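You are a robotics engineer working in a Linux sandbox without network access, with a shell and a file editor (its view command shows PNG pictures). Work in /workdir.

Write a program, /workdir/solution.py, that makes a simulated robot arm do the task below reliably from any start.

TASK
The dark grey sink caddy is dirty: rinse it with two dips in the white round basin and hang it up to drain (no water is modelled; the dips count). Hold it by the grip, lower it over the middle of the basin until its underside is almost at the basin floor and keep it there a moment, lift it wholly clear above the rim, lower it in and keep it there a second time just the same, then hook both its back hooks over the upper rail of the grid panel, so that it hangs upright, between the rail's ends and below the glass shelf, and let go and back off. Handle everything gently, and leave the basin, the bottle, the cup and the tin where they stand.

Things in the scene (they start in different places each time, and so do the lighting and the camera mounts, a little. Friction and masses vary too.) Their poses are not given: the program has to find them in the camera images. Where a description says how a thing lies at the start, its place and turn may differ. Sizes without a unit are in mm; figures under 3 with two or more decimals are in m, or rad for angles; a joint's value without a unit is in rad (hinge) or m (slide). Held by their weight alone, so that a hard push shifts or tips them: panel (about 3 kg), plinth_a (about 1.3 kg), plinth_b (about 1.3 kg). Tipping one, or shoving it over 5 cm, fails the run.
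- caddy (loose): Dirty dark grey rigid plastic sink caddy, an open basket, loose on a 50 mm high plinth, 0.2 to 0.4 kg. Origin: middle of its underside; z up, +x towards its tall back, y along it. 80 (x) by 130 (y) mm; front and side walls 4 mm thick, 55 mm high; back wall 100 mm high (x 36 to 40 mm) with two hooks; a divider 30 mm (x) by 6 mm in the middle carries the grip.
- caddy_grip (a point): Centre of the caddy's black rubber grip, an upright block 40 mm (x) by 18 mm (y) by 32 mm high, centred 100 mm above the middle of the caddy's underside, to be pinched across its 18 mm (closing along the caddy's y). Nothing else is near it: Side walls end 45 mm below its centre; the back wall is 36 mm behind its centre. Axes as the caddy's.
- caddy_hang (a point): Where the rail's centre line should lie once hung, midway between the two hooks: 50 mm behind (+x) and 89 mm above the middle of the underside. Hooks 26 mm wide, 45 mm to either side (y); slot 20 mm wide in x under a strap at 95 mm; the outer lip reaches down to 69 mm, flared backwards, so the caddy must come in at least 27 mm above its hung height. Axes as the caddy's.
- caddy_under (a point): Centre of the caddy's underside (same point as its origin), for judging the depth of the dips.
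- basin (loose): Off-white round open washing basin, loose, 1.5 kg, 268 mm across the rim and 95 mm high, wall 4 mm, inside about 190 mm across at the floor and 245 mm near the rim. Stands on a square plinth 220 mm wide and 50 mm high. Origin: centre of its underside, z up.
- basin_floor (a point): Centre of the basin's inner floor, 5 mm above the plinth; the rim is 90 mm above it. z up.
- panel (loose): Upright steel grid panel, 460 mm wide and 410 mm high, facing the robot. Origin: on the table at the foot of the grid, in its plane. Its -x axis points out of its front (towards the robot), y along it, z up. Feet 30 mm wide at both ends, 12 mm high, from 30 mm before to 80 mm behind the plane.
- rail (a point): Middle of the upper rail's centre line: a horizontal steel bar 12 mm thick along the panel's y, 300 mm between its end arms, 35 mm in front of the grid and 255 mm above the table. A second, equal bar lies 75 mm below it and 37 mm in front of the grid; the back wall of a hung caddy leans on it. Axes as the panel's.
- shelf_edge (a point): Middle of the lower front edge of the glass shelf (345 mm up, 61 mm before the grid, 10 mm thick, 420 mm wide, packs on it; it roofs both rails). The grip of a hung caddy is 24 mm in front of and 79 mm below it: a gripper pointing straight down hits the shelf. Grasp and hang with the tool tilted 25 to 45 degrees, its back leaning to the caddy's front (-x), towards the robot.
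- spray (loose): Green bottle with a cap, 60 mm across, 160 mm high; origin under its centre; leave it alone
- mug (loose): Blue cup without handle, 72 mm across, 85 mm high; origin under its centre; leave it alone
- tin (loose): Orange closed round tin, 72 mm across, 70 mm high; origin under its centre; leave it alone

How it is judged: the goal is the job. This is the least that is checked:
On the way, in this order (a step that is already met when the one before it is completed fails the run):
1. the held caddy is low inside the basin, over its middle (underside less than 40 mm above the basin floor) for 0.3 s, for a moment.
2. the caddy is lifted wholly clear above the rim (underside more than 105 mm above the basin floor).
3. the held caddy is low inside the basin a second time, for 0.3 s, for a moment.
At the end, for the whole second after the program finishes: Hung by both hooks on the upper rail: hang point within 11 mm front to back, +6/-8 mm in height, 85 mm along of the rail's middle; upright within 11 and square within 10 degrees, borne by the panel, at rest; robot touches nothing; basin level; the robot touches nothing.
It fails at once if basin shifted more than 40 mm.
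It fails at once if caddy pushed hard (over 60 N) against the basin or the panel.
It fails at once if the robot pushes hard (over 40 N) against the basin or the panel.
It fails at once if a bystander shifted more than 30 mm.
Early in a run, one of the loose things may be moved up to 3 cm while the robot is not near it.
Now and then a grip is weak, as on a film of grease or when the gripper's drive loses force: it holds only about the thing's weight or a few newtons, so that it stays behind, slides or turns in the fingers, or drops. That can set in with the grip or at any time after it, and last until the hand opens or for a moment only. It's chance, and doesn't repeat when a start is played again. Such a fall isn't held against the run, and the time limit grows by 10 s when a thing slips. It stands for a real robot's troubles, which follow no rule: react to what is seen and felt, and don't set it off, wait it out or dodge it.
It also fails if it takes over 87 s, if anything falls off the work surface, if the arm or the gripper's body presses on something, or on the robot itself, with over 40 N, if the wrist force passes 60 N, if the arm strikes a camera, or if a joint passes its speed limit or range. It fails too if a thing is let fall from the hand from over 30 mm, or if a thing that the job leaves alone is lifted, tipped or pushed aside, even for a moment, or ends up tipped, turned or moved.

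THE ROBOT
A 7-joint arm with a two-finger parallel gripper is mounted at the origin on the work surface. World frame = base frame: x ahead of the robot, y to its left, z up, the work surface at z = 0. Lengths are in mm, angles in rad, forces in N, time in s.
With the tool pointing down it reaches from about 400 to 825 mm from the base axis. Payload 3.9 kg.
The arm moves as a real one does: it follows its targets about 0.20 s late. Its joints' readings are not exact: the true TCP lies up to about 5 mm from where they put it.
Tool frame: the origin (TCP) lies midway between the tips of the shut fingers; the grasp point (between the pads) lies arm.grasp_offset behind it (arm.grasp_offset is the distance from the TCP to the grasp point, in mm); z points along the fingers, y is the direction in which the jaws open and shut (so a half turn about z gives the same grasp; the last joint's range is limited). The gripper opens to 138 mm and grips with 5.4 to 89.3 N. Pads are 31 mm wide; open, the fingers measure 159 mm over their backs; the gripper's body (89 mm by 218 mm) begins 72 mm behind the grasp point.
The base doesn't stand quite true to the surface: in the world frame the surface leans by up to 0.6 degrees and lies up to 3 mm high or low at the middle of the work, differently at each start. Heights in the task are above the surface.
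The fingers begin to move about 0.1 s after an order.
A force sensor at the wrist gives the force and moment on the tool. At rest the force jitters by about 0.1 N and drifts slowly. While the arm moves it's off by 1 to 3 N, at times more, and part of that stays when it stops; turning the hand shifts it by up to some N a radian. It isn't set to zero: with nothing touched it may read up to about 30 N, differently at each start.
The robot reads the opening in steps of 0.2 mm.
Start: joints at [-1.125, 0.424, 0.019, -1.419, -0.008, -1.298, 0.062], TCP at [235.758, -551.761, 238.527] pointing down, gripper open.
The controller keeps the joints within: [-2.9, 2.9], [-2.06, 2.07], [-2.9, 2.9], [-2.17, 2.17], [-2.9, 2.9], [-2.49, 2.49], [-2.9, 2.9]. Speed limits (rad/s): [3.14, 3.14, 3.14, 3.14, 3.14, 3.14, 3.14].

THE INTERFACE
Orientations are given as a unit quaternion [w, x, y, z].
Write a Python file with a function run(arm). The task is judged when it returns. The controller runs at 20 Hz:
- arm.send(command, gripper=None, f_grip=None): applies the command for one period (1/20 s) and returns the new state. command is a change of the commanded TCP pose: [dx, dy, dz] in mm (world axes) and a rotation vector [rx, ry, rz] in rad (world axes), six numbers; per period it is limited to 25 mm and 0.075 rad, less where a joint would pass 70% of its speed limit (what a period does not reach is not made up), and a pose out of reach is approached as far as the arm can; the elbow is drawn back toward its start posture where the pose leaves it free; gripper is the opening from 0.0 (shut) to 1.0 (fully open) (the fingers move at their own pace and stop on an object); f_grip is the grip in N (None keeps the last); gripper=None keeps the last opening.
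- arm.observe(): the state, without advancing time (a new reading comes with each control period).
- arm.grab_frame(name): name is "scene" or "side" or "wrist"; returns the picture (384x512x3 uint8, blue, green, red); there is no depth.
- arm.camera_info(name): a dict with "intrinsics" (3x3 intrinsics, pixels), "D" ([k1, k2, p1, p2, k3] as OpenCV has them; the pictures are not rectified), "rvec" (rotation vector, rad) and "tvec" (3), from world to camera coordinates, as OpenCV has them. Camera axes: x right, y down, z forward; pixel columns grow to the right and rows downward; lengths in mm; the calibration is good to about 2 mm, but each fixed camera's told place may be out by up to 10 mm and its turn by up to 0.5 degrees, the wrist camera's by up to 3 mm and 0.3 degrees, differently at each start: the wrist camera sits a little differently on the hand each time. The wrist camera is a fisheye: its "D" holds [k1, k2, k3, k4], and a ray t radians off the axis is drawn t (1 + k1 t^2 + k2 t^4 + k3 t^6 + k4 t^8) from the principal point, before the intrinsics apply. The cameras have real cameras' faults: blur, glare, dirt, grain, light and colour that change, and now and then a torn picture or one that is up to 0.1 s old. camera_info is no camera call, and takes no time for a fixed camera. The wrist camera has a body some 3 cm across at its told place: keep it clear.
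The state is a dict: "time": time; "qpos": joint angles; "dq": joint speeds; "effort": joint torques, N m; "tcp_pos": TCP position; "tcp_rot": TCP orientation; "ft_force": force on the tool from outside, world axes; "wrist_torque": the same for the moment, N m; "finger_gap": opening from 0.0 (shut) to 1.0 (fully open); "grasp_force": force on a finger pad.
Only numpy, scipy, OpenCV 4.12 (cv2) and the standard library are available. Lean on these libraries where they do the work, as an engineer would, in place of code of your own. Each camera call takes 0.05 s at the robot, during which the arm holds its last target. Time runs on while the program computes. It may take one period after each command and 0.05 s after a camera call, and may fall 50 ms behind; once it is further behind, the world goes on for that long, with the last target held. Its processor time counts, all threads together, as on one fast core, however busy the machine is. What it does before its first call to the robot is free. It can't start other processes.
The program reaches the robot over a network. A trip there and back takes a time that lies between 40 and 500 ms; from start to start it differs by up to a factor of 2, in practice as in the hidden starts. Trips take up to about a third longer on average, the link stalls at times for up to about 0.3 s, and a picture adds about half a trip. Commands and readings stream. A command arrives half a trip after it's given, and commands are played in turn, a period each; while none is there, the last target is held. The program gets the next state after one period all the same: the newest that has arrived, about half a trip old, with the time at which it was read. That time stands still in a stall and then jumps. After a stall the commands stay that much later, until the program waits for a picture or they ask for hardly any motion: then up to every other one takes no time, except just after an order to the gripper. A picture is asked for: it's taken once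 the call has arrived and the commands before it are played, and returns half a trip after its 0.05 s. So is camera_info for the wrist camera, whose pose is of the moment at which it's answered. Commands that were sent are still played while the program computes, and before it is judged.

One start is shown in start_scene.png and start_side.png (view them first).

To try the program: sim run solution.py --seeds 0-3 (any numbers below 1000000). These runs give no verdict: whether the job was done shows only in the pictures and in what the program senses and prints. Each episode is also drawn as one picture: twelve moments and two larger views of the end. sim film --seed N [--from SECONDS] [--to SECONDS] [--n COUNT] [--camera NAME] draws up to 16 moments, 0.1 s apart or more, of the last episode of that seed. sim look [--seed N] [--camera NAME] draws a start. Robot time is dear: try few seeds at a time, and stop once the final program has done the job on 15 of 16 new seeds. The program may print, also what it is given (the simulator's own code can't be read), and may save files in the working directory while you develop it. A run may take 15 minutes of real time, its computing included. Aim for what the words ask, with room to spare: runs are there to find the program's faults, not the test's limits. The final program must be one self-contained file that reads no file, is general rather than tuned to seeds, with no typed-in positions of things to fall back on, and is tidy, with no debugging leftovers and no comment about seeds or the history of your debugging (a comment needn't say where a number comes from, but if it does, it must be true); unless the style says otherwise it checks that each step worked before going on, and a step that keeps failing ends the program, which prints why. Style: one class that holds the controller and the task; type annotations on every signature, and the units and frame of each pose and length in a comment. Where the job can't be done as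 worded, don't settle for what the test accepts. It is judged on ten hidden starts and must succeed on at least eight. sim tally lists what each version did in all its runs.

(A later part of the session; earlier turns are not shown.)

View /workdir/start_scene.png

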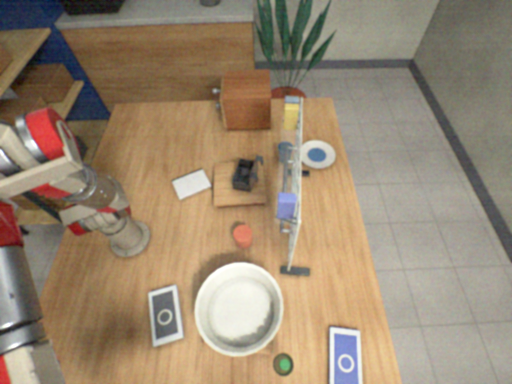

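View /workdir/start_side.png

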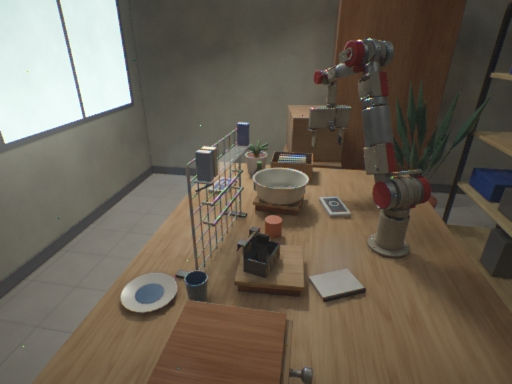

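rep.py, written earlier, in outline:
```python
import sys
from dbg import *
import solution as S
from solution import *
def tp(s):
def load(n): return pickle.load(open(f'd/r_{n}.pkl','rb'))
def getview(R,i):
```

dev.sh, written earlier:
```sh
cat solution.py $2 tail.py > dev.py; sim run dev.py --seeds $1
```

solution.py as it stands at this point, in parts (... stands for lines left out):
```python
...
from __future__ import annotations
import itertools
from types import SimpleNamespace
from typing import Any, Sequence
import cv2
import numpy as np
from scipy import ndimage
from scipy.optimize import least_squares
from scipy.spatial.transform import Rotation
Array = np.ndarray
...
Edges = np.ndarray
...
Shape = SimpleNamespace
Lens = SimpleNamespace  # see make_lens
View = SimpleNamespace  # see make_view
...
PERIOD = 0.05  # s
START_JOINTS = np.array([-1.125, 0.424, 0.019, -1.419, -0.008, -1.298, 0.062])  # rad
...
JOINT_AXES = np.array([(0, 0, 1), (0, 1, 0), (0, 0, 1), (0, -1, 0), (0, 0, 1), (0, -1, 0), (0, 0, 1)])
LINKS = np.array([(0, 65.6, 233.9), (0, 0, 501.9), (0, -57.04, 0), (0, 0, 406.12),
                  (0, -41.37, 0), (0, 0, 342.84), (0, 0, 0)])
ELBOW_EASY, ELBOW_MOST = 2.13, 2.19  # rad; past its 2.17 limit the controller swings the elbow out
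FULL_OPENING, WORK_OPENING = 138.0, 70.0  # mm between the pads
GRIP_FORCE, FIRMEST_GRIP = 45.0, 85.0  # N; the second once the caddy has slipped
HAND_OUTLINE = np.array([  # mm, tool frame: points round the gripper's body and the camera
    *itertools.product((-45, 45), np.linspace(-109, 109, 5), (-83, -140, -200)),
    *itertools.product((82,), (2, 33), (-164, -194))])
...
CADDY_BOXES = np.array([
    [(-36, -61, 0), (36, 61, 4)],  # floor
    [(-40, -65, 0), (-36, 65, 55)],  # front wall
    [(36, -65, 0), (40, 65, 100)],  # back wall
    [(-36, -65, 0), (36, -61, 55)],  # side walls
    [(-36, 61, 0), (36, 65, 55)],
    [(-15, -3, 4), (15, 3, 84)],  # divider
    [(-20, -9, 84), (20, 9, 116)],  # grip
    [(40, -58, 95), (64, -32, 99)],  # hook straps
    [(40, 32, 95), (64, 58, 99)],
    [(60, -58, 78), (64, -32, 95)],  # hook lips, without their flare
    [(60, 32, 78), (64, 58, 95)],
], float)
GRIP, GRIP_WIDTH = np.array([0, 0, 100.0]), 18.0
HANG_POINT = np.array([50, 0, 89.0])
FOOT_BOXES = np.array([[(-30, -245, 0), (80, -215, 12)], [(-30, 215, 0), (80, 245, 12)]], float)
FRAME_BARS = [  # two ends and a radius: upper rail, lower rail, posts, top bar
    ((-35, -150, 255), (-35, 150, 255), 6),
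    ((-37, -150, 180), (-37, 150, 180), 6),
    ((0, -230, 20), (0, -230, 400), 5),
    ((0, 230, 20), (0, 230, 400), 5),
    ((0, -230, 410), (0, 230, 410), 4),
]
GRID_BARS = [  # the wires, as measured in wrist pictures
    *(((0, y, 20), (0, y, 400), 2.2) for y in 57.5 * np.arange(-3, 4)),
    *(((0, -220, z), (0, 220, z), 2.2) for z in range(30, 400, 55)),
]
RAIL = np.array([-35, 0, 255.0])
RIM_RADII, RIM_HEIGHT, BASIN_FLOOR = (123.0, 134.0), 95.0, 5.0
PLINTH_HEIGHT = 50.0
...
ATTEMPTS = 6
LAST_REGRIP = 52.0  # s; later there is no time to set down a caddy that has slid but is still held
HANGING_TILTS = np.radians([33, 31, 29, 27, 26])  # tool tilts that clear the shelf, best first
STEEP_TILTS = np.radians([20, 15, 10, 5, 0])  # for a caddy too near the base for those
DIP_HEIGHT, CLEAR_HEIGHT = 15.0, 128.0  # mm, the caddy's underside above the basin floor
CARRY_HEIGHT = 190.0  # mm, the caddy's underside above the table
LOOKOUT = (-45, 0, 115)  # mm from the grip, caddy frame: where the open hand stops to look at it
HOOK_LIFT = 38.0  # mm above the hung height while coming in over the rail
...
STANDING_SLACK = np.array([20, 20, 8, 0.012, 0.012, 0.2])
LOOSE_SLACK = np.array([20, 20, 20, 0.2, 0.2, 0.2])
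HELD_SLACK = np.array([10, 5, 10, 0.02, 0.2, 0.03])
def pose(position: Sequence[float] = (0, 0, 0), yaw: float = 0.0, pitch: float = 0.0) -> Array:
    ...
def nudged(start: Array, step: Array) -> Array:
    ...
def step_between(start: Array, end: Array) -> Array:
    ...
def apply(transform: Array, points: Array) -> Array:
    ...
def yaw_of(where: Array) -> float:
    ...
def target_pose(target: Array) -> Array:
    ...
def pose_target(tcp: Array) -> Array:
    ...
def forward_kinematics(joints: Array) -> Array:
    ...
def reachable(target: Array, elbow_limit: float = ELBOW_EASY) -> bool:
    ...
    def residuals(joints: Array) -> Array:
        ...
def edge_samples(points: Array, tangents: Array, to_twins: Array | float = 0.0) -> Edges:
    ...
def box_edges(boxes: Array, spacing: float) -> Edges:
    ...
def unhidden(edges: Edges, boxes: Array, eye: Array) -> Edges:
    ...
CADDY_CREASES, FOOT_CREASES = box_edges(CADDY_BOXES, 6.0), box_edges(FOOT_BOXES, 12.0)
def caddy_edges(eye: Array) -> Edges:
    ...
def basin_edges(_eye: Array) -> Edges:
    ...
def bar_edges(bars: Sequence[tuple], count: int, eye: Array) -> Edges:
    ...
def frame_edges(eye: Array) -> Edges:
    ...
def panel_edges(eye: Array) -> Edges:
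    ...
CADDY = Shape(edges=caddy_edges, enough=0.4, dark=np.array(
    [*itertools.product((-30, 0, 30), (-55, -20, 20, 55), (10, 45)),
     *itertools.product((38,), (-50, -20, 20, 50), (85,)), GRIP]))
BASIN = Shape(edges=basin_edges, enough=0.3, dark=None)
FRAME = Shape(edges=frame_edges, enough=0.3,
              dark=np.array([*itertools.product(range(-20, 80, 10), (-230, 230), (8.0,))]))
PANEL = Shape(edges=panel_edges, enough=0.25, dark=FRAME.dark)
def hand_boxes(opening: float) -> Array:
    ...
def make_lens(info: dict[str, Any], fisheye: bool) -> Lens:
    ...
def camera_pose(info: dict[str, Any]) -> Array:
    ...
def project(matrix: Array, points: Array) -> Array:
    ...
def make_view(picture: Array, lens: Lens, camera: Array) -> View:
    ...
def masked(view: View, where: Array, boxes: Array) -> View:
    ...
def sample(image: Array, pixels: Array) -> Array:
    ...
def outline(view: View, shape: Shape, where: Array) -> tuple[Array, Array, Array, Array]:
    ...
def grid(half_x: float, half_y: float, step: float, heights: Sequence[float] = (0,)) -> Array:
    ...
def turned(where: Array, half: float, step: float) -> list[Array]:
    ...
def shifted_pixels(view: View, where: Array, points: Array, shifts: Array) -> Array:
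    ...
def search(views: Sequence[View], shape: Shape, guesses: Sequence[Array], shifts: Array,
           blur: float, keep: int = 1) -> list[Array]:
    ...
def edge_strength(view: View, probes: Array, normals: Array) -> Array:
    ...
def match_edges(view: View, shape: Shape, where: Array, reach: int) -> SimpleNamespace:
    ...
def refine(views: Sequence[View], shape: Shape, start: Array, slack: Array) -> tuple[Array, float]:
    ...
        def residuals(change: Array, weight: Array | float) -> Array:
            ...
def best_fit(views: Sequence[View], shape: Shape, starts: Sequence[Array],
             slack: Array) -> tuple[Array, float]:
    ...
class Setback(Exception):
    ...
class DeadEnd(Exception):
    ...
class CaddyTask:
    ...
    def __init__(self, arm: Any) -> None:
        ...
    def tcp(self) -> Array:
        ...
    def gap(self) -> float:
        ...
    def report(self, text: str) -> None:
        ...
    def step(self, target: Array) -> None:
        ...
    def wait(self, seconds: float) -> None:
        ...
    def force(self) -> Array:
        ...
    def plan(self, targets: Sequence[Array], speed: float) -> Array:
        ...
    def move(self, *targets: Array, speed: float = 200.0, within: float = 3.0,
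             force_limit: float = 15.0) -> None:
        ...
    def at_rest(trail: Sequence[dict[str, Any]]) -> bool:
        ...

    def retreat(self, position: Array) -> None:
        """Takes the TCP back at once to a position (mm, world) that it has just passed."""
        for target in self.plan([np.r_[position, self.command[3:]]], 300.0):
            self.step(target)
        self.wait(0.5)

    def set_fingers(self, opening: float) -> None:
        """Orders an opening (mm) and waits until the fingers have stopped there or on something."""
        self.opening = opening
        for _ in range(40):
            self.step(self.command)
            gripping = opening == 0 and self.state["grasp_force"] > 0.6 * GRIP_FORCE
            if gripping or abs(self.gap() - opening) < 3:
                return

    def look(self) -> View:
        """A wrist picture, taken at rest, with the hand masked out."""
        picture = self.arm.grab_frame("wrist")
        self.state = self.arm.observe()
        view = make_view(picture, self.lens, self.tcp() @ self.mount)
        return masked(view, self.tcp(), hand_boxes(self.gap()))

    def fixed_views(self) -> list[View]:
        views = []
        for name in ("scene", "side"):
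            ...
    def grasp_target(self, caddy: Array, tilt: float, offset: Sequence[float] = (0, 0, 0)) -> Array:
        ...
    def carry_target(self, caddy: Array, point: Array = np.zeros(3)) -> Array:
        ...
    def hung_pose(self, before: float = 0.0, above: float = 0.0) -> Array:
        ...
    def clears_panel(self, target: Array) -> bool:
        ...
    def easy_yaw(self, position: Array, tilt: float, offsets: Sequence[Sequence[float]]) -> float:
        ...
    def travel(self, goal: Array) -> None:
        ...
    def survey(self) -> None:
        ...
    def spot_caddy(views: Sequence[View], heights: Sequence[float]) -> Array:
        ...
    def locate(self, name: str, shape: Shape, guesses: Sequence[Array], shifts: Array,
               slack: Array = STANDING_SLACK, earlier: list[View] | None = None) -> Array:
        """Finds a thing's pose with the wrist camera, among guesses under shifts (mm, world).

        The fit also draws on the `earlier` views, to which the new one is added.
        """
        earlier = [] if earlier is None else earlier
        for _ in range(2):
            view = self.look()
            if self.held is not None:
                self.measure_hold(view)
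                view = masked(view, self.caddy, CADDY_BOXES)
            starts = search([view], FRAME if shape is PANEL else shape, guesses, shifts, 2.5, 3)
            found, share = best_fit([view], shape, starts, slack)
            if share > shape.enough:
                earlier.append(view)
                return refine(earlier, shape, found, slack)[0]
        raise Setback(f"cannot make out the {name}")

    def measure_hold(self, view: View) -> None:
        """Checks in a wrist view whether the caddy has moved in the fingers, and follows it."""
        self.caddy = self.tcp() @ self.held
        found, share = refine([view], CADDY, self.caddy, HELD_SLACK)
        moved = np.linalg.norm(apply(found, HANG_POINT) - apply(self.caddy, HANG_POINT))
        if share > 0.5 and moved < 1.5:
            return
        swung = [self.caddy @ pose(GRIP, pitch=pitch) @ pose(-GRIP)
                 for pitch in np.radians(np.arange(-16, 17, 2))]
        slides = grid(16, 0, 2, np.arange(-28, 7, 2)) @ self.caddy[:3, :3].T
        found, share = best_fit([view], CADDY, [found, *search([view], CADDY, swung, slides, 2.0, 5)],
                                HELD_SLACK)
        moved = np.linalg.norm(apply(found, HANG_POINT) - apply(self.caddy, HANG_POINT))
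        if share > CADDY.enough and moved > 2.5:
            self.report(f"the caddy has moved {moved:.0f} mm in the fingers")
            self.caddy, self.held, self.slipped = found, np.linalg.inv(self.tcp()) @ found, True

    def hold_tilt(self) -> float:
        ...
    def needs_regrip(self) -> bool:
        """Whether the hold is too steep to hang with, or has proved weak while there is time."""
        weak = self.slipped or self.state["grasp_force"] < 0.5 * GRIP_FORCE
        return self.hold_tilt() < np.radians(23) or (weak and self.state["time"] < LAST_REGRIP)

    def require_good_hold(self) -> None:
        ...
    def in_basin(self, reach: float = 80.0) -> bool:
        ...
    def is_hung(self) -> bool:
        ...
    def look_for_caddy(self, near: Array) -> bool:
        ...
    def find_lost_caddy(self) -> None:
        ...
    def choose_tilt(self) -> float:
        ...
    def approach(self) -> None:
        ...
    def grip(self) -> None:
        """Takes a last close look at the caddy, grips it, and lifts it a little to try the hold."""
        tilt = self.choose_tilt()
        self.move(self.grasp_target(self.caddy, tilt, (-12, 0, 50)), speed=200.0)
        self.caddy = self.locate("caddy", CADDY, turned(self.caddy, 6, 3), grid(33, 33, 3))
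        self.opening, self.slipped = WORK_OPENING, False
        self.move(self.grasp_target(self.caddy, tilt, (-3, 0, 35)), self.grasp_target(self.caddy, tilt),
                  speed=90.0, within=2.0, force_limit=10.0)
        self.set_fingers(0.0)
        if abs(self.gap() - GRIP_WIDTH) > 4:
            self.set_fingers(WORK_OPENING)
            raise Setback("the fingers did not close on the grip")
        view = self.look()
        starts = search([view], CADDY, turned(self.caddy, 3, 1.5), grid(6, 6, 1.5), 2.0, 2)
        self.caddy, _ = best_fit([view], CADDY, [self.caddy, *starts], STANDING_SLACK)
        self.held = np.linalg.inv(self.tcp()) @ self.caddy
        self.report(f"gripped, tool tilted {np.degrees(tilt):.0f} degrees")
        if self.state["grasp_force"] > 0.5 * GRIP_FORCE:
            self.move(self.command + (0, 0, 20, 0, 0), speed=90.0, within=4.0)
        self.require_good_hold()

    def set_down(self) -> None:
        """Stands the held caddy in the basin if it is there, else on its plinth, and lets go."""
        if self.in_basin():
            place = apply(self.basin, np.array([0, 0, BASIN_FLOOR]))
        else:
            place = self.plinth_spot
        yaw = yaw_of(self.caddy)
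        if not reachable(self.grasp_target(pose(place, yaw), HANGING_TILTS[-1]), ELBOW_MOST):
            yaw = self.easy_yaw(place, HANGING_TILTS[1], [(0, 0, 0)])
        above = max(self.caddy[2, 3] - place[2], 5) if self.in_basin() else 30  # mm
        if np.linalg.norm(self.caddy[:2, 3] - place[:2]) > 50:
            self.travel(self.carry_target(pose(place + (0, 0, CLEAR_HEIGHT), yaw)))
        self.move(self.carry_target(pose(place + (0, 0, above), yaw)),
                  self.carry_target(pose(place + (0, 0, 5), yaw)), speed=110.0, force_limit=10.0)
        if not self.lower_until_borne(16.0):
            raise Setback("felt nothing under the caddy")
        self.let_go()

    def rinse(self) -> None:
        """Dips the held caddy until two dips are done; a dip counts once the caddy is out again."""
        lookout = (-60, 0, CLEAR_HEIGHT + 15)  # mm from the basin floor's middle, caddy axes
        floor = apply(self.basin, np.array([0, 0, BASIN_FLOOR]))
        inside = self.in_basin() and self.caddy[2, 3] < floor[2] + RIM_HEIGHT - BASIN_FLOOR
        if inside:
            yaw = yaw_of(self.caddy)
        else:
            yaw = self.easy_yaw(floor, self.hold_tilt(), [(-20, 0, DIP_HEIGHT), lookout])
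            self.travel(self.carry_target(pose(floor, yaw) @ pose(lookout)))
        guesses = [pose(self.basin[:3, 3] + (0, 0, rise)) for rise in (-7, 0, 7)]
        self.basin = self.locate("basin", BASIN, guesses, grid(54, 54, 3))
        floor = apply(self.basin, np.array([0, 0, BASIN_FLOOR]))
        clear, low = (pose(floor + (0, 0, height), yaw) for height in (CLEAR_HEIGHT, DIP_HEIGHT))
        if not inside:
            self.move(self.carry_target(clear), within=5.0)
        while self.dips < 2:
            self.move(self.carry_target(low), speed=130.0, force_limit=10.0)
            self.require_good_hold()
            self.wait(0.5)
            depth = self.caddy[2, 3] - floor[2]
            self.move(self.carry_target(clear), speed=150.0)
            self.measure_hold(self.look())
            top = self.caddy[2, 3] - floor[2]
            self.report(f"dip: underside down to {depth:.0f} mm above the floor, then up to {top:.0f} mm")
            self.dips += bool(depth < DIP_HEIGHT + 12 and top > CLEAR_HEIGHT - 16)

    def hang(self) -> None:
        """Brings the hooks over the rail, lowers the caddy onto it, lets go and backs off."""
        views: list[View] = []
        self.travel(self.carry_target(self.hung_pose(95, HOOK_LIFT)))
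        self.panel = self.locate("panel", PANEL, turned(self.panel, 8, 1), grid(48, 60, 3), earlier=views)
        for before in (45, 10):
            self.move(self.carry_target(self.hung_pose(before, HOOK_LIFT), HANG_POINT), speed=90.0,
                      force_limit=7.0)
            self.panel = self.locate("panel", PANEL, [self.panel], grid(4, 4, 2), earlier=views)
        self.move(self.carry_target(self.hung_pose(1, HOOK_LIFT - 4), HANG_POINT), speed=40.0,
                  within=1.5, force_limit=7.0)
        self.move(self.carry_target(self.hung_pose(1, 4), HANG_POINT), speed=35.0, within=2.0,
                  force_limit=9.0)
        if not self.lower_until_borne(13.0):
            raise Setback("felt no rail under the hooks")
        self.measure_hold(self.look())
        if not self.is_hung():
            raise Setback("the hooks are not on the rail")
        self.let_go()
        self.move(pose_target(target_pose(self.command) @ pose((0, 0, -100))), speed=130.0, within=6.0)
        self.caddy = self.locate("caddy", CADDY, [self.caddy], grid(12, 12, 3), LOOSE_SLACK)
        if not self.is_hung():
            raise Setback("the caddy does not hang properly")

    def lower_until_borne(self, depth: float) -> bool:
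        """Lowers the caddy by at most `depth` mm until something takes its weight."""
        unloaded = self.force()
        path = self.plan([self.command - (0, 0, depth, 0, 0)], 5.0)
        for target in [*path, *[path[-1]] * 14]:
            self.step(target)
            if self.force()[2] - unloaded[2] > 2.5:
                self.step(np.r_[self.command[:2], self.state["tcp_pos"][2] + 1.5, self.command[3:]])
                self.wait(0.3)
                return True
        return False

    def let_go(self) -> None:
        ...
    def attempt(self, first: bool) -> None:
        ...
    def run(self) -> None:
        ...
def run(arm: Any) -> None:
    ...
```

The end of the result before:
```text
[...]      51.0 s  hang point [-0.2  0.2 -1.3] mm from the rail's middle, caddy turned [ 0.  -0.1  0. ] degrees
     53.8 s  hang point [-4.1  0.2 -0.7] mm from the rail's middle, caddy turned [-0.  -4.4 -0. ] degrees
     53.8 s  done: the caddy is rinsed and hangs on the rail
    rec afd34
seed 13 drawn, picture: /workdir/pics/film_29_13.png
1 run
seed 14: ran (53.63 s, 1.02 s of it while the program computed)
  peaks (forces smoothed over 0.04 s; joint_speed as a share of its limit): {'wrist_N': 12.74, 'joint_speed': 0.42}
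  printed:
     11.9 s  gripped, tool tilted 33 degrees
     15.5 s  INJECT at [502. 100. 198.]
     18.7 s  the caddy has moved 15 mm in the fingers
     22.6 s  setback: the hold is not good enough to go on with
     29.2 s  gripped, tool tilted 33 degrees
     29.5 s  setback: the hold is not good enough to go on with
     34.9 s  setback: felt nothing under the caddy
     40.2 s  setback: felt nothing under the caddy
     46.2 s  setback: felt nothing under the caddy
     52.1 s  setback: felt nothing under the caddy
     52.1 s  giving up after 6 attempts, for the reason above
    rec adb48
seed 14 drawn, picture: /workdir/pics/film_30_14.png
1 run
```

```bash
cd /workdir; python3 rep.py adb48 | cut -c1-150; python3 -c "
from rep import *
R=load('adb48')
for c,s in R['states'][::3]:
    if 22.5<s['time']<36: print(round(s['time'],2),c[:3],s['tcp_pos']-c[:3],s['ft_force'],round(s['finger_gap']*138,1),round(s['grasp_force'],1))"
```

View /workdir/m.png

```text
0 scene 0.4 
1 side 0.7 
2 wrist 6.2  CADDY [490.45 365.81  46.64  17.76  -0.14   0.08] 0.73
3 wrist 8.9  CADDY [491.42 364.89  45.8   17.58  -0.11  -0.01] 0.80
4 wrist 11.9  CADDY [490.96 364.2   45.94  17.7   -0.09  -0.02] 0.79
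5 wrist 13.1  CADDY [489.65 366.08  66.44  17.74  -0.04   0.04] 0.77 held [ -0.01   0.88 -12.19] [ 0.1  33.03]
6 wrist 18.7  CADDY [ 455.63 -263.85  183.13   -0.17    0.63    0.03] 0.80 held [-9.    0.92 -0.59] [ 0.19 33.57] BASIN [ 522.18 -272.34   46.22    0.
7 wrist 22.6  CADDY [ 522.77 -272.03   65.38    0.04   -0.08   -0.12] 0.74 held [-9.07  0.69 -0.16] [ 0.16 33.5 ]
8 wrist 26.9  CADDY [ 523.33 -273.04   52.12    0.46   -0.38    0.35] 0.62
9 wrist 29.2  CADDY [ 524.45 -274.1    53.17    0.93   -0.89    0.27] 0.69
10 wrist 29.5  CADDY [ 523.33 -274.31   53.47    0.76   -0.31    0.04] 0.72 held [  0.85   1.17 -12.99] [-0.16 33.24]
22.66 [ 530.02 -271.44  170.69] [ 0.27  0.35 -0.48] [ 6.92  4.77 -4.72] 17.4 85.0
22.82 [ 530.02 -271.44  169.71] [0.07 0.22 0.3 ] [ 6.78  4.95 -4.45] 17.4 85.0
22.98 [ 530.02 -271.44  165.61] [-0.02  0.17  4.17] [ 6.59  5.22 -4.48] 17.4 85.0
23.12 [ 530.02 -271.44  161.6 ] [-0.24 -0.09  7.42] [ 6.56  5.5  -4.14] 17.4 85.0
23.27 [ 530.02 -271.44  160.69] [-0.38 -0.23  4.81] [ 6.01  4.81 -4.85] 17.4 85.0
23.42 [ 530.02 -271.44  160.69] [-0.32 -0.03  1.53] [ 6.26  4.38 -4.81] 17.4 85.0
23.57 [ 530.02 -271.44  160.69] [-0.19 -0.02  0.11] [ 6.85  4.81 -4.9 ] 17.4 85.0
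23.71 [ 530.02 -271.44  160.59] [-0.11  0.02 -0.09] [ 6.59  4.65 -4.83] 17.4 85.0
23.86 [ 530.02 -271.44  159.94] [0.02 0.16 0.33] [ 6.6   4.6  -4.66] 17.4 85.0
24.02 [ 530.02 -271.44  159.19] [0.12 0.26 0.84] [ 6.43  4.65 -4.87] 17.4 85.0
24.17 [ 530.02 -271.44  158.44] [0.11 0.24 1.22] [ 6.65  4.87 -4.94] 17.4 85.0
24.32 [ 530.02 -271.44  157.69] [0.06 0.15 1.54] [ 6.7   4.59 -4.87] 17.4 85.0
24.48 [ 530.02 -271.44  156.94] [-0.06  0.08  1.36] [ 6.58  5.02 -4.87] 17.4 85.0
24.62 [ 530.02 -271.44  156.19] [ 0.13 -0.08  2.02] [4.37 5.68 0.53] 17.4 85.0
24.77 [ 530.02 -271.44  159.72] [ 0.24 -0.09 -1.52] [1.85 7.   6.3 ] 17.4 85.0
24.92 [ 530.02 -271.44  159.72] [ 0.26 -0.08 -1.52] [1.54 7.77 7.4 ] 17.4 85.0
25.06 [ 530.02 -271.44  159.72] [ 0.21 -0.09 -1.55] [2.04 7.47 7.92] 17.4 85.0
25.23 [ 530.02 -271.44  159.72] [ 0.31 -0.32 -1.92] [ 8.76  2.9  -2.19] 19.3 0.0
25.38 [ 530.02 -271.44  159.72] [ 0.14 -0.07 -2.54] [ 6.87  3.27 -3.03] 53.6 0.0
25.52 [ 530.02 -271.44  159.72] [-0.47  0.09 -3.06] [ 5.56  5.33 -4.05] 69.3 0.0
25.67 [ 529.29 -271.5   161.59] [ 0.44 -0.03 -4.18] [ 5.89  5.06 -3.1 ] 70.0 0.0
25.82 [ 525.12 -271.83  172.34] [  4.73   0.27 -13.69] [ 5.8   4.92 -2.59] 70.0 0.0
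25.96 [ 519.35 -272.29  187.21] [  9.2    1.55 -26.31] [ 6.93  4.82 -3.21] 70.0 0.0
26.12 [ 516.86 -272.49  193.62] [  5.32   4.16 -24.67] [ 6.35  5.84 -2.86] 70.0 0.0
26.27 [ 516.69 -272.51  194.06] [  2.46   1.62 -11.47] [ 7.15  4.97 -1.14] 70.0 0.0
26.43 [ 516.69 -272.51  194.06] [ 0.43  0.71 -3.4 ] [ 6.84  4.74 -2.45] 70.0 0.0
26.56 [ 516.69 -272.51  194.06] [-0.11  0.58 -1.55] [ 6.63  4.61 -2.42] 70.0 0.0
27.12 [ 516.86 -272.54  193.74] [-0.89 -0.6  -0.14] [ 6.6   4.6  -2.43] 70.0 0.0
27.27 [ 520.93 -273.23  186.16] [-4.65  0.51  7.47] [ 6.7   4.53 -2.59] 70.0 0.0
27.43 [ 525.69 -273.92  173.81] [-8.82  1.42 19.9 ] [ 6.41  5.19 -2.7 ] 70.0 0.0
27.58 [ 527.22 -273.85  160.45] [-4.56 -0.27 29.43] [ 6.73  5.03 -2.77] 70.0 0.0
27.73 [ 528.47 -273.71  147.38] [-0.58 -2.43 32.57] [ 6.58  4.12 -1.4 ] 70.0 0.0
27.88 [ 528.93 -273.66  142.53] [-0.58 -1.11 20.71] [ 6.68  5.4  -2.76] 70.0 0.0
28.03 [ 528.93 -273.66  142.53] [-0.29 -0.37  7.54] [ 7.05  4.04 -3.15] 70.0 0.0
28.18 [ 528.93 -273.66  142.53] [-0.1  -0.23  1.95] [ 6.42  5.11 -2.97] 70.0 0.0
28.32 [ 528.93 -273.66  142.53] [ 0.02 -0.13  0.38] [ 6.57  4.79 -1.93] 70.0 0.0
28.48 [ 528.93 -273.66  142.53] [ 0.01 -0.02 -0.04] [ 6.44  4.65 -2.23] 70.0 0.0
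28.62 [ 528.93 -273.66  142.53] [-0.01  0.07 -0.21] [ 6.64  4.85 -2.24] 68.9 0.0
28.78 [ 528.93 -273.66  142.53] [ 0.01  0.13 -0.28] [ 6.51  4.84 -2.19] 33.8 0.0
29.59 [ 528.93 -273.66  142.53] [ 0.31  0.52 -0.37] [ 6.49  5.26 -2.08] 18.1 6.9
29.74 [ 528.85 -273.34  142.89] [ 0.4   0.19 -0.72] [ 6.47  5.12 -2.03] 18.1 6.9
29.9 [ 528.59 -272.28  144.04] [ 0.42 -0.88 -2.13] [ 6.77  4.42 -1.81] 18.1 6.9
30.05 [ 528.38 -271.41  144.98] [ 0.19 -1.74 -3.42] [ 7.05  4.38 -2.14] 18.1 6.9
30.19 [ 528.35 -271.29  145.12] [-1.88 -1.73 -4.59] [ 6.89  3.65 -1.76] 18.1 6.9
30.35 [ 528.35 -271.29  145.12] [-3.72  0.01 -5.58] [ 6.47  3.95 -3.27] 18.1 6.9
30.5 [ 528.35 -271.29  145.12] [-2.44  0.95 -4.47] [ 6.16  3.6  -3.09] 18.1 6.9
30.65 [ 528.35 -271.29  145.12] [-0.93  0.98 -2.33] [ 6.67  3.98 -2.96] 18.1 6.9
30.79 [ 528.35 -271.29  145.12] [-0.53  0.97 -1.34] [ 7.17  4.88 -3.21] 18.1 6.9
30.94 [ 528.35 -271.29  145.02] [-0.35  0.96 -0.74] [ 6.9   5.38 -2.93] 18.1 6.9
31.07 [ 528.35 -271.29  144.37] [-0.27  0.95  0.13] [ 6.67  5.07 -2.99] 18.1 6.9
31.24 [ 528.35 -271.29  143.62] [-0.23  0.96  0.95] [ 6.49  4.96 -2.84] 18.1 6.9
31.39 [ 528.35 -271.29  142.87] [-0.05  0.95  1.73] [ 6.05  5.55 -2.13] 18.1 6.9
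31.54 [ 528.35 -271.29  142.12] [0.84 0.87 2.67] [ 6.2   5.32 -2.1 ] 18.1 6.9
31.7 [ 528.35 -271.29  141.37] [1.73 0.87 3.63] [ 6.37  5.55 -2.02] 18.1 6.9
31.83 [ 528.35 -271.29  140.62] [2.5  0.88 4.64] [ 6.35  6.06 -2.59] 18.1 6.9
31.98 [ 528.35 -271.29  139.87] [2.89 0.18 5.52] [ 6.33  6.55 -2.49] 18.1 6.9
32.15 [ 528.35 -271.29  139.12] [ 1.81 -0.37  3.97] [ 6.59  5.91 -2.01] 18.1 6.9
32.3 [ 528.35 -271.29  138.37] [ 0.64 -0.38  2.46] [ 6.82  6.04 -2.03] 18.1 6.9
32.44 [ 528.35 -271.29  137.62] [ 0.13 -0.39  1.81] [ 6.47  6.16 -2.01] 18.1 6.9
32.6 [ 528.35 -271.29  136.87] [-0.08 -0.37  1.48] [ 6.24  5.75 -1.7 ] 18.1 6.9
32.75 [ 528.35 -271.29  136.12] [-0.15 -0.37  1.4 ] [ 6.28  5.54 -2.17] 18.1 6.9
32.89 [ 528.35 -271.29  135.37] [-0.15 -0.38  1.44] [ 6.46  5.36 -2.13] 18.1 6.9
33.03 [ 528.35 -271.29  134.62] [-0.14 -0.38  1.48] [ 6.79  5.06 -2.49] 18.1 6.9
33.2 [ 528.35 -271.29  133.87] [-0.13 -0.39  1.42] [ 6.59  4.97 -2.33] 18.1 6.9
33.34 [ 528.35 -271.29  133.12] [-0.15 -0.37  1.44] [ 6.44  4.34 -2.33] 18.1 6.9
33.5 [ 528.35 -271.29  132.37] [-0.26 -0.36  1.35] [ 6.61  4.86 -2.16] 18.1 6.9
33.65 [ 528.35 -271.29  131.62] [-0.32 -0.39  1.32] [ 6.65  4.45 -1.97] 18.1 6.9
33.8 [ 528.35 -271.29  130.87] [-0.34 -0.38  1.31] [ 6.21  4.27 -1.9 ] 18.1 6.9
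33.93 [ 528.35 -271.29  130.12] [-0.34 -0.38  1.4 ] [ 6.52  4.41 -2.08] 18.1 6.9
34.09 [ 528.35 -271.29  129.39] [-0.35 -0.38  1.33] [ 5.94  4.6  -1.25] 18.1 6.9
34.24 [ 528.35 -271.29  129.12] [-0.35 -0.39  0.86] [ 6.07  4.73 -1.84] 18.1 6.9
34.33 [ 528.35 -271.29  129.12] [-0.35 -0.38  0.44] [ 6.5   4.69 -1.65] 18.1 6.9
34.54 [ 528.35 -271.29  129.12] [-0.36 -0.38 -0.25] [ 6.59  4.46 -1.83] 18.1 6.9
34.7 [ 528.35 -271.29  129.12] [-0.36 -0.39 -0.35] [ 6.72  4.4  -1.69] 18.1 6.9
34.84 [ 528.35 -271.29  129.12] [-0.36 -0.39 -0.38] [ 6.86  4.75 -1.79] 18.1 6.9
35.0 [ 528.35 -271.29  129.12] [-0.35 -0.39 -0.4 ] [ 6.85  4.35 -1.9 ] 18.1 6.9
35.15 [ 528.35 -271.29  130.22] [-0.35 -0.39 -1.52] [ 6.66  4.43 -1.73] 18.1 6.9
35.3 [ 528.35 -271.29  135.93] [-0.34 -0.38 -7.25] [ 6.81  4.4  -2.15] 18.1 6.9
35.44 [ 528.35 -271.29  142.78] [ -0.42  -0.34 -14.18] [ 7.41  3.53 -1.87] 18.1 6.9
35.6 [ 528.35 -271.29  145.07] [ -4.1    0.99 -15.85] [ 6.71  4.01 -3.4 ] 18.1 6.9
35.75 [ 528.35 -271.29  145.12] [-2.69  1.58 -8.22] [ 5.97  4.69 -2.42] 18.1 6.9
35.9 [ 528.35 -271.29  145.12] [-0.75  1.63 -3.11] [ 6.04  4.64 -3.17] 18.1 6.9
```

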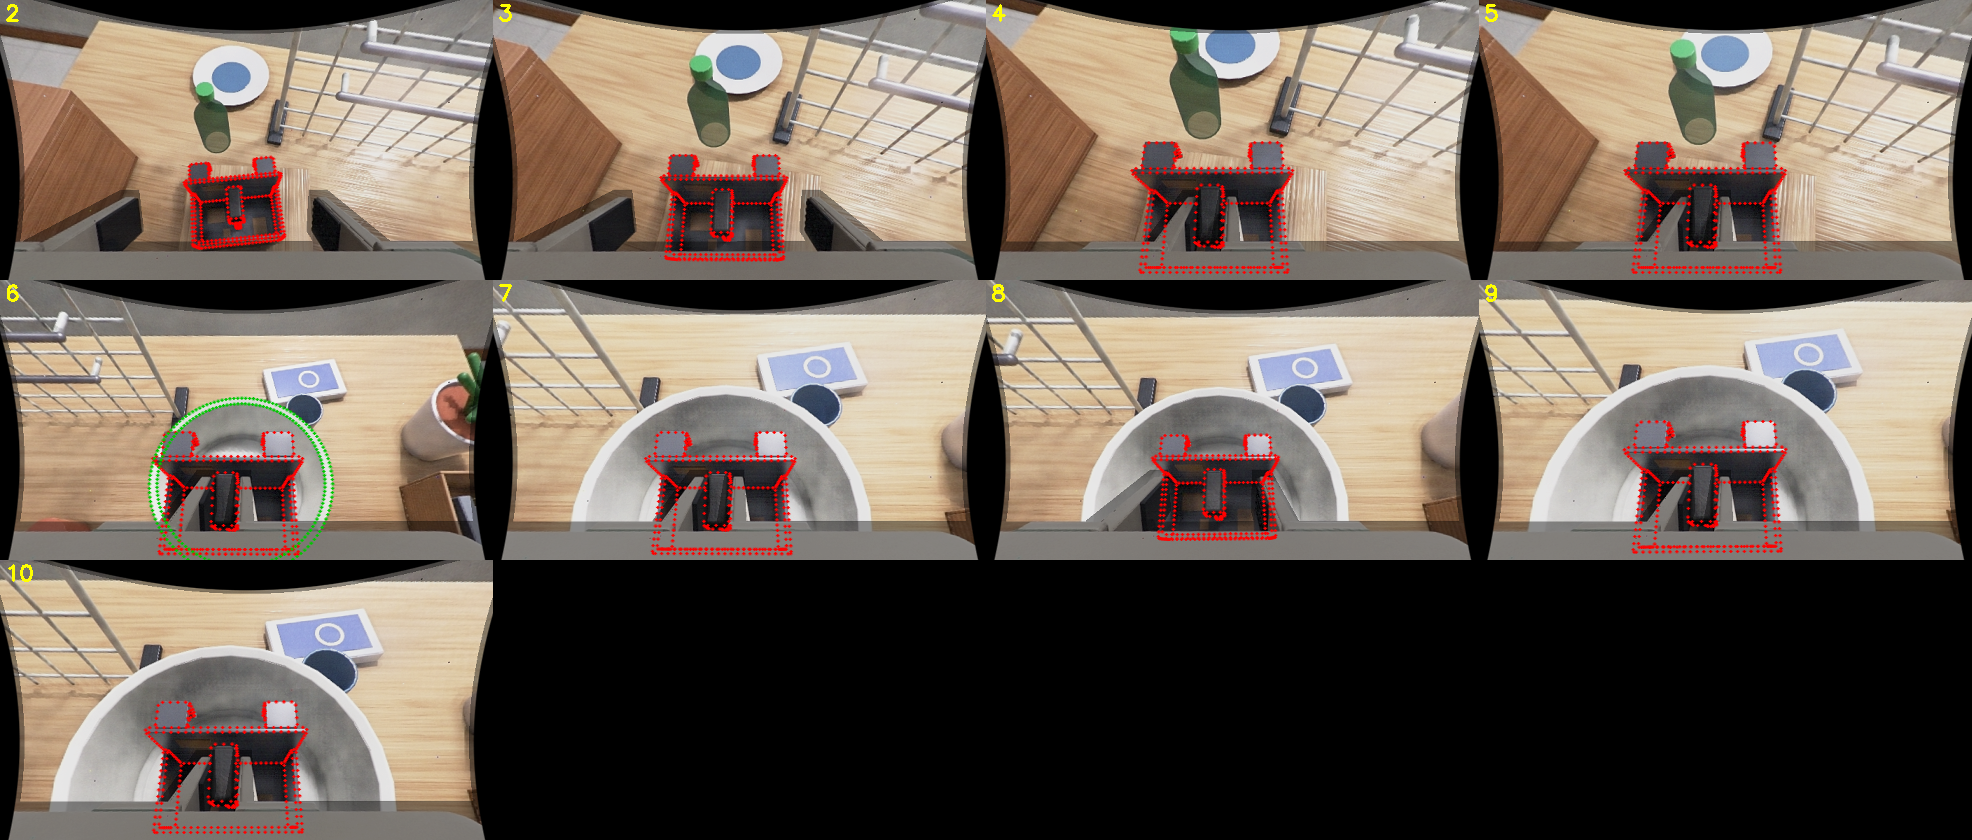

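```bash
cd /workdir; python3 - <<'E'
s=open('solution.py').read()
def rp(a,b,n=1):
    global s
    assert s.count(a)==n,(a,s.count(a))
    s=s.replace(a,b)
a=s.index("    def set_fingers(");b=s.index("    def look(")
s=s[:a]+'''    def set_fingers(self, opening: float) -> None:
        """Orders an opening (mm) and waits until the fingers are there or have met the grip."""
        self.opening = opening
        for _ in range(40):
            self.step(self.command)
            if abs(self.gap() - max(opening, GRIP_WIDTH)) < 3:
                break
        self.wait(0.2)

    def grips_firmly(self) -> bool:
        """Whether the pads press with most of the force that was ordered."""
        return bool(self.state["grasp_force"] > 0.6 * GRIP_FORCE)

'''+s[b:]
rp('''self.slipped or self.state["grasp_force"] < 0.5 * GRIP_FORCE''','''self.slipped or not self.grips_firmly()''')
rp('''        self.set_fingers(0.0)
        if abs(self.gap() - GRIP_WIDTH) > 4:
            self.set_fingers(WORK_OPENING)
            raise Setback("the fingers did not close on the grip")
        view = self.look()
''','''        for _ in range(2):
            self.set_fingers(0.0)
            view = self.look()
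            if abs(self.gap() - GRIP_WIDTH) < 3 and self.grips_firmly():
                break
            self.report(f"poor grip: pads {self.gap():.0f} mm apart, {self.state['grasp_force']:.0f} N")
            self.set_fingers(WORK_OPENING)
        else:
            raise Setback("the fingers do not close firmly on the grip")
''')
rp('''        if self.state["grasp_force"] > 0.5 * GRIP_FORCE:
            self.move(self.command + (0, 0, 20''','''        self.move(self.command + (0, 0, 20''')
a=s.index("        above = max(self.caddy[2, 3]");b=s.index("    def rinse(")
s=s[:a]+'''        if np.linalg.norm(self.caddy[:2, 3] - place[:2]) > 70:
            self.travel(self.carry_target(pose(place + (0, 0, CLEAR_HEIGHT), yaw)))
        height = self.caddy[2, 3] - place[2]  # mm
        if height > 4:
            self.move(*(self.carry_target(pose(place + (0, 0, above), yaw)) for above in (height, 4)),
                      speed=110.0, force_limit=10.0)
            if not self.lower_until_borne(12.0):
                # Weak fingers slide down a standing caddy without any force to speak of.
                self.measure_hold(self.look())
                if abs(self.caddy[2, 3] - place[2]) > 6:
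                    raise Setback("found nothing under the caddy")
        self.let_go()

'''+s[b:]
rp('''        if not self.lower_until_borne(13.0):
            raise Setback("felt no rail under the hooks")
        self.measure_hold(self.look())
        if not self.is_hung():
''','''        borne = self.lower_until_borne(13.0)
        self.measure_hold(self.look())
        if not (self.is_hung() and (borne or self.slipped)):
''')
rp("np.arange(-28, 7, 2)","np.arange(-28, 15, 2)")
rp('''self.state["tcp_pos"][2] + 1.5''','''self.state["tcp_pos"][2] + 2.0''')
open('solution.py','w').write(s)
E
echo 'TRIG=lambda t: t.dips==0 and t.caddy[2,3]>t.plinth_spot[2]+8;TICKS=14;OPEN=30' > ia.py
echo 'TRIG=lambda t: t.dips==2 and np.linalg.norm(t.caddy[:3,3]-t.hung_pose(95,38)[:3,3])<10;TICKS=1;OPEN=19' > ib.py
echo 'TRIG=lambda t: t.dips==2 and np.linalg.norm(t.caddy[:3,3]-t.hung_pose(1,34)[:3,3])<4;TICKS=12;OPEN=24' > ic.py
sh dev.sh 15 ia.py; sh dev.sh 16 ib.py; sh dev.sh 17 ic.py
```

```text
seed 15: ran (46.28 s, 1.56 s of it while the program computed)
  peaks (forces smoothed over 0.04 s; joint_speed as a share of its limit): {'wrist_N': 5.95, 'joint_speed': 0.49}
  printed:
      8.5 s  gripped, tool tilted 33 degrees
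      9.2 s  INJECT at [ 471. -263.   53.]
      9.9 s  the caddy has moved 22 mm in the fingers
      9.9 s  setback: the hold is not good enough to go on with
     14.5 s  gripped, tool tilted 33 degrees
     26.8 s  dip: underside down to 13 mm above the floor, then up to 128 mm
     31.4 s  dip: underside down to 14 mm above the floor, then up to 127 mm
     42.2 s  hang point [-0.8  0.1 -0.7] mm from the rail's middle, caddy turned [ 0.7  0.  -0.1] degrees
     44.8 s  hang point [-3.7 -0.2 -2.1] mm from the rail's middle, caddy turned [ 1.4 -4.7  0.4] degrees
     44.8 s  done: the caddy is rinsed and hangs on the rail
    rec fcaa8
seed 15 drawn, picture: /workdir/pics/film_31_15.png
1 run
seed 16: ran (46.13 s, 1.41 s of it while the program computed)
  peaks (forces smoothed over 0.04 s; joint_speed as a share of its limit): {'wrist_N': 10.2, 'joint_speed': 0.33}
  printed:
     10.7 s  gripped, tool tilted 26 degrees
     24.9 s  dip: underside down to 15 mm above the floor, then up to 128 mm
     29.7 s  dip: underside down to 15 mm above the floor, then up to 128 mm
     31.5 s  INJECT at [516. -16. 206.]
     32.6 s  the caddy has moved 14 mm in the fingers
     41.8 s  hang point [-1.3  0.   1.2] mm from the rail's middle, caddy turned [-0.  0.  0.] degrees
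     44.6 s  hang point [-4.2 -0.2  0.3] mm from the rail's middle, caddy turned [-0.4 -3.6  0.2] degrees
     44.6 s  done: the caddy is rinsed and hangs on the rail
    rec 96f6b
seed 16 drawn, picture: /workdir/pics/film_32_16.png
1 run
seed 17: ran (36.57 s, 1.57 s of it while the program computed)
  peaks (forces smoothed over 0.04 s; joint_speed as a share of its limit): {'wrist_N': 29.55, 'joint_speed': 0.51}
  printed:
      7.3 s  gripped, tool tilted 31 degrees
     19.5 s  dip: underside down to 13 mm above the floor, then up to 128 mm
     24.0 s  dip: underside down to 14 mm above the floor, then up to 127 mm
     30.9 s  INJECT at [625. -51. 202.]
     31.9 s  setback: the caddy has left the fingers
     33.1 s  setback: met an unexpected force
     34.8 s  hang point [-0.9  0.4 -0.8] mm from the rail's middle, caddy turned [ 0.3 -4.4 -0.3] degrees
     34.8 s  done: the caddy is rinsed and hangs on the rail
    rec 90893
seed 17 drawn, picture: /workdir/pics/film_33_17.png
1 run
```

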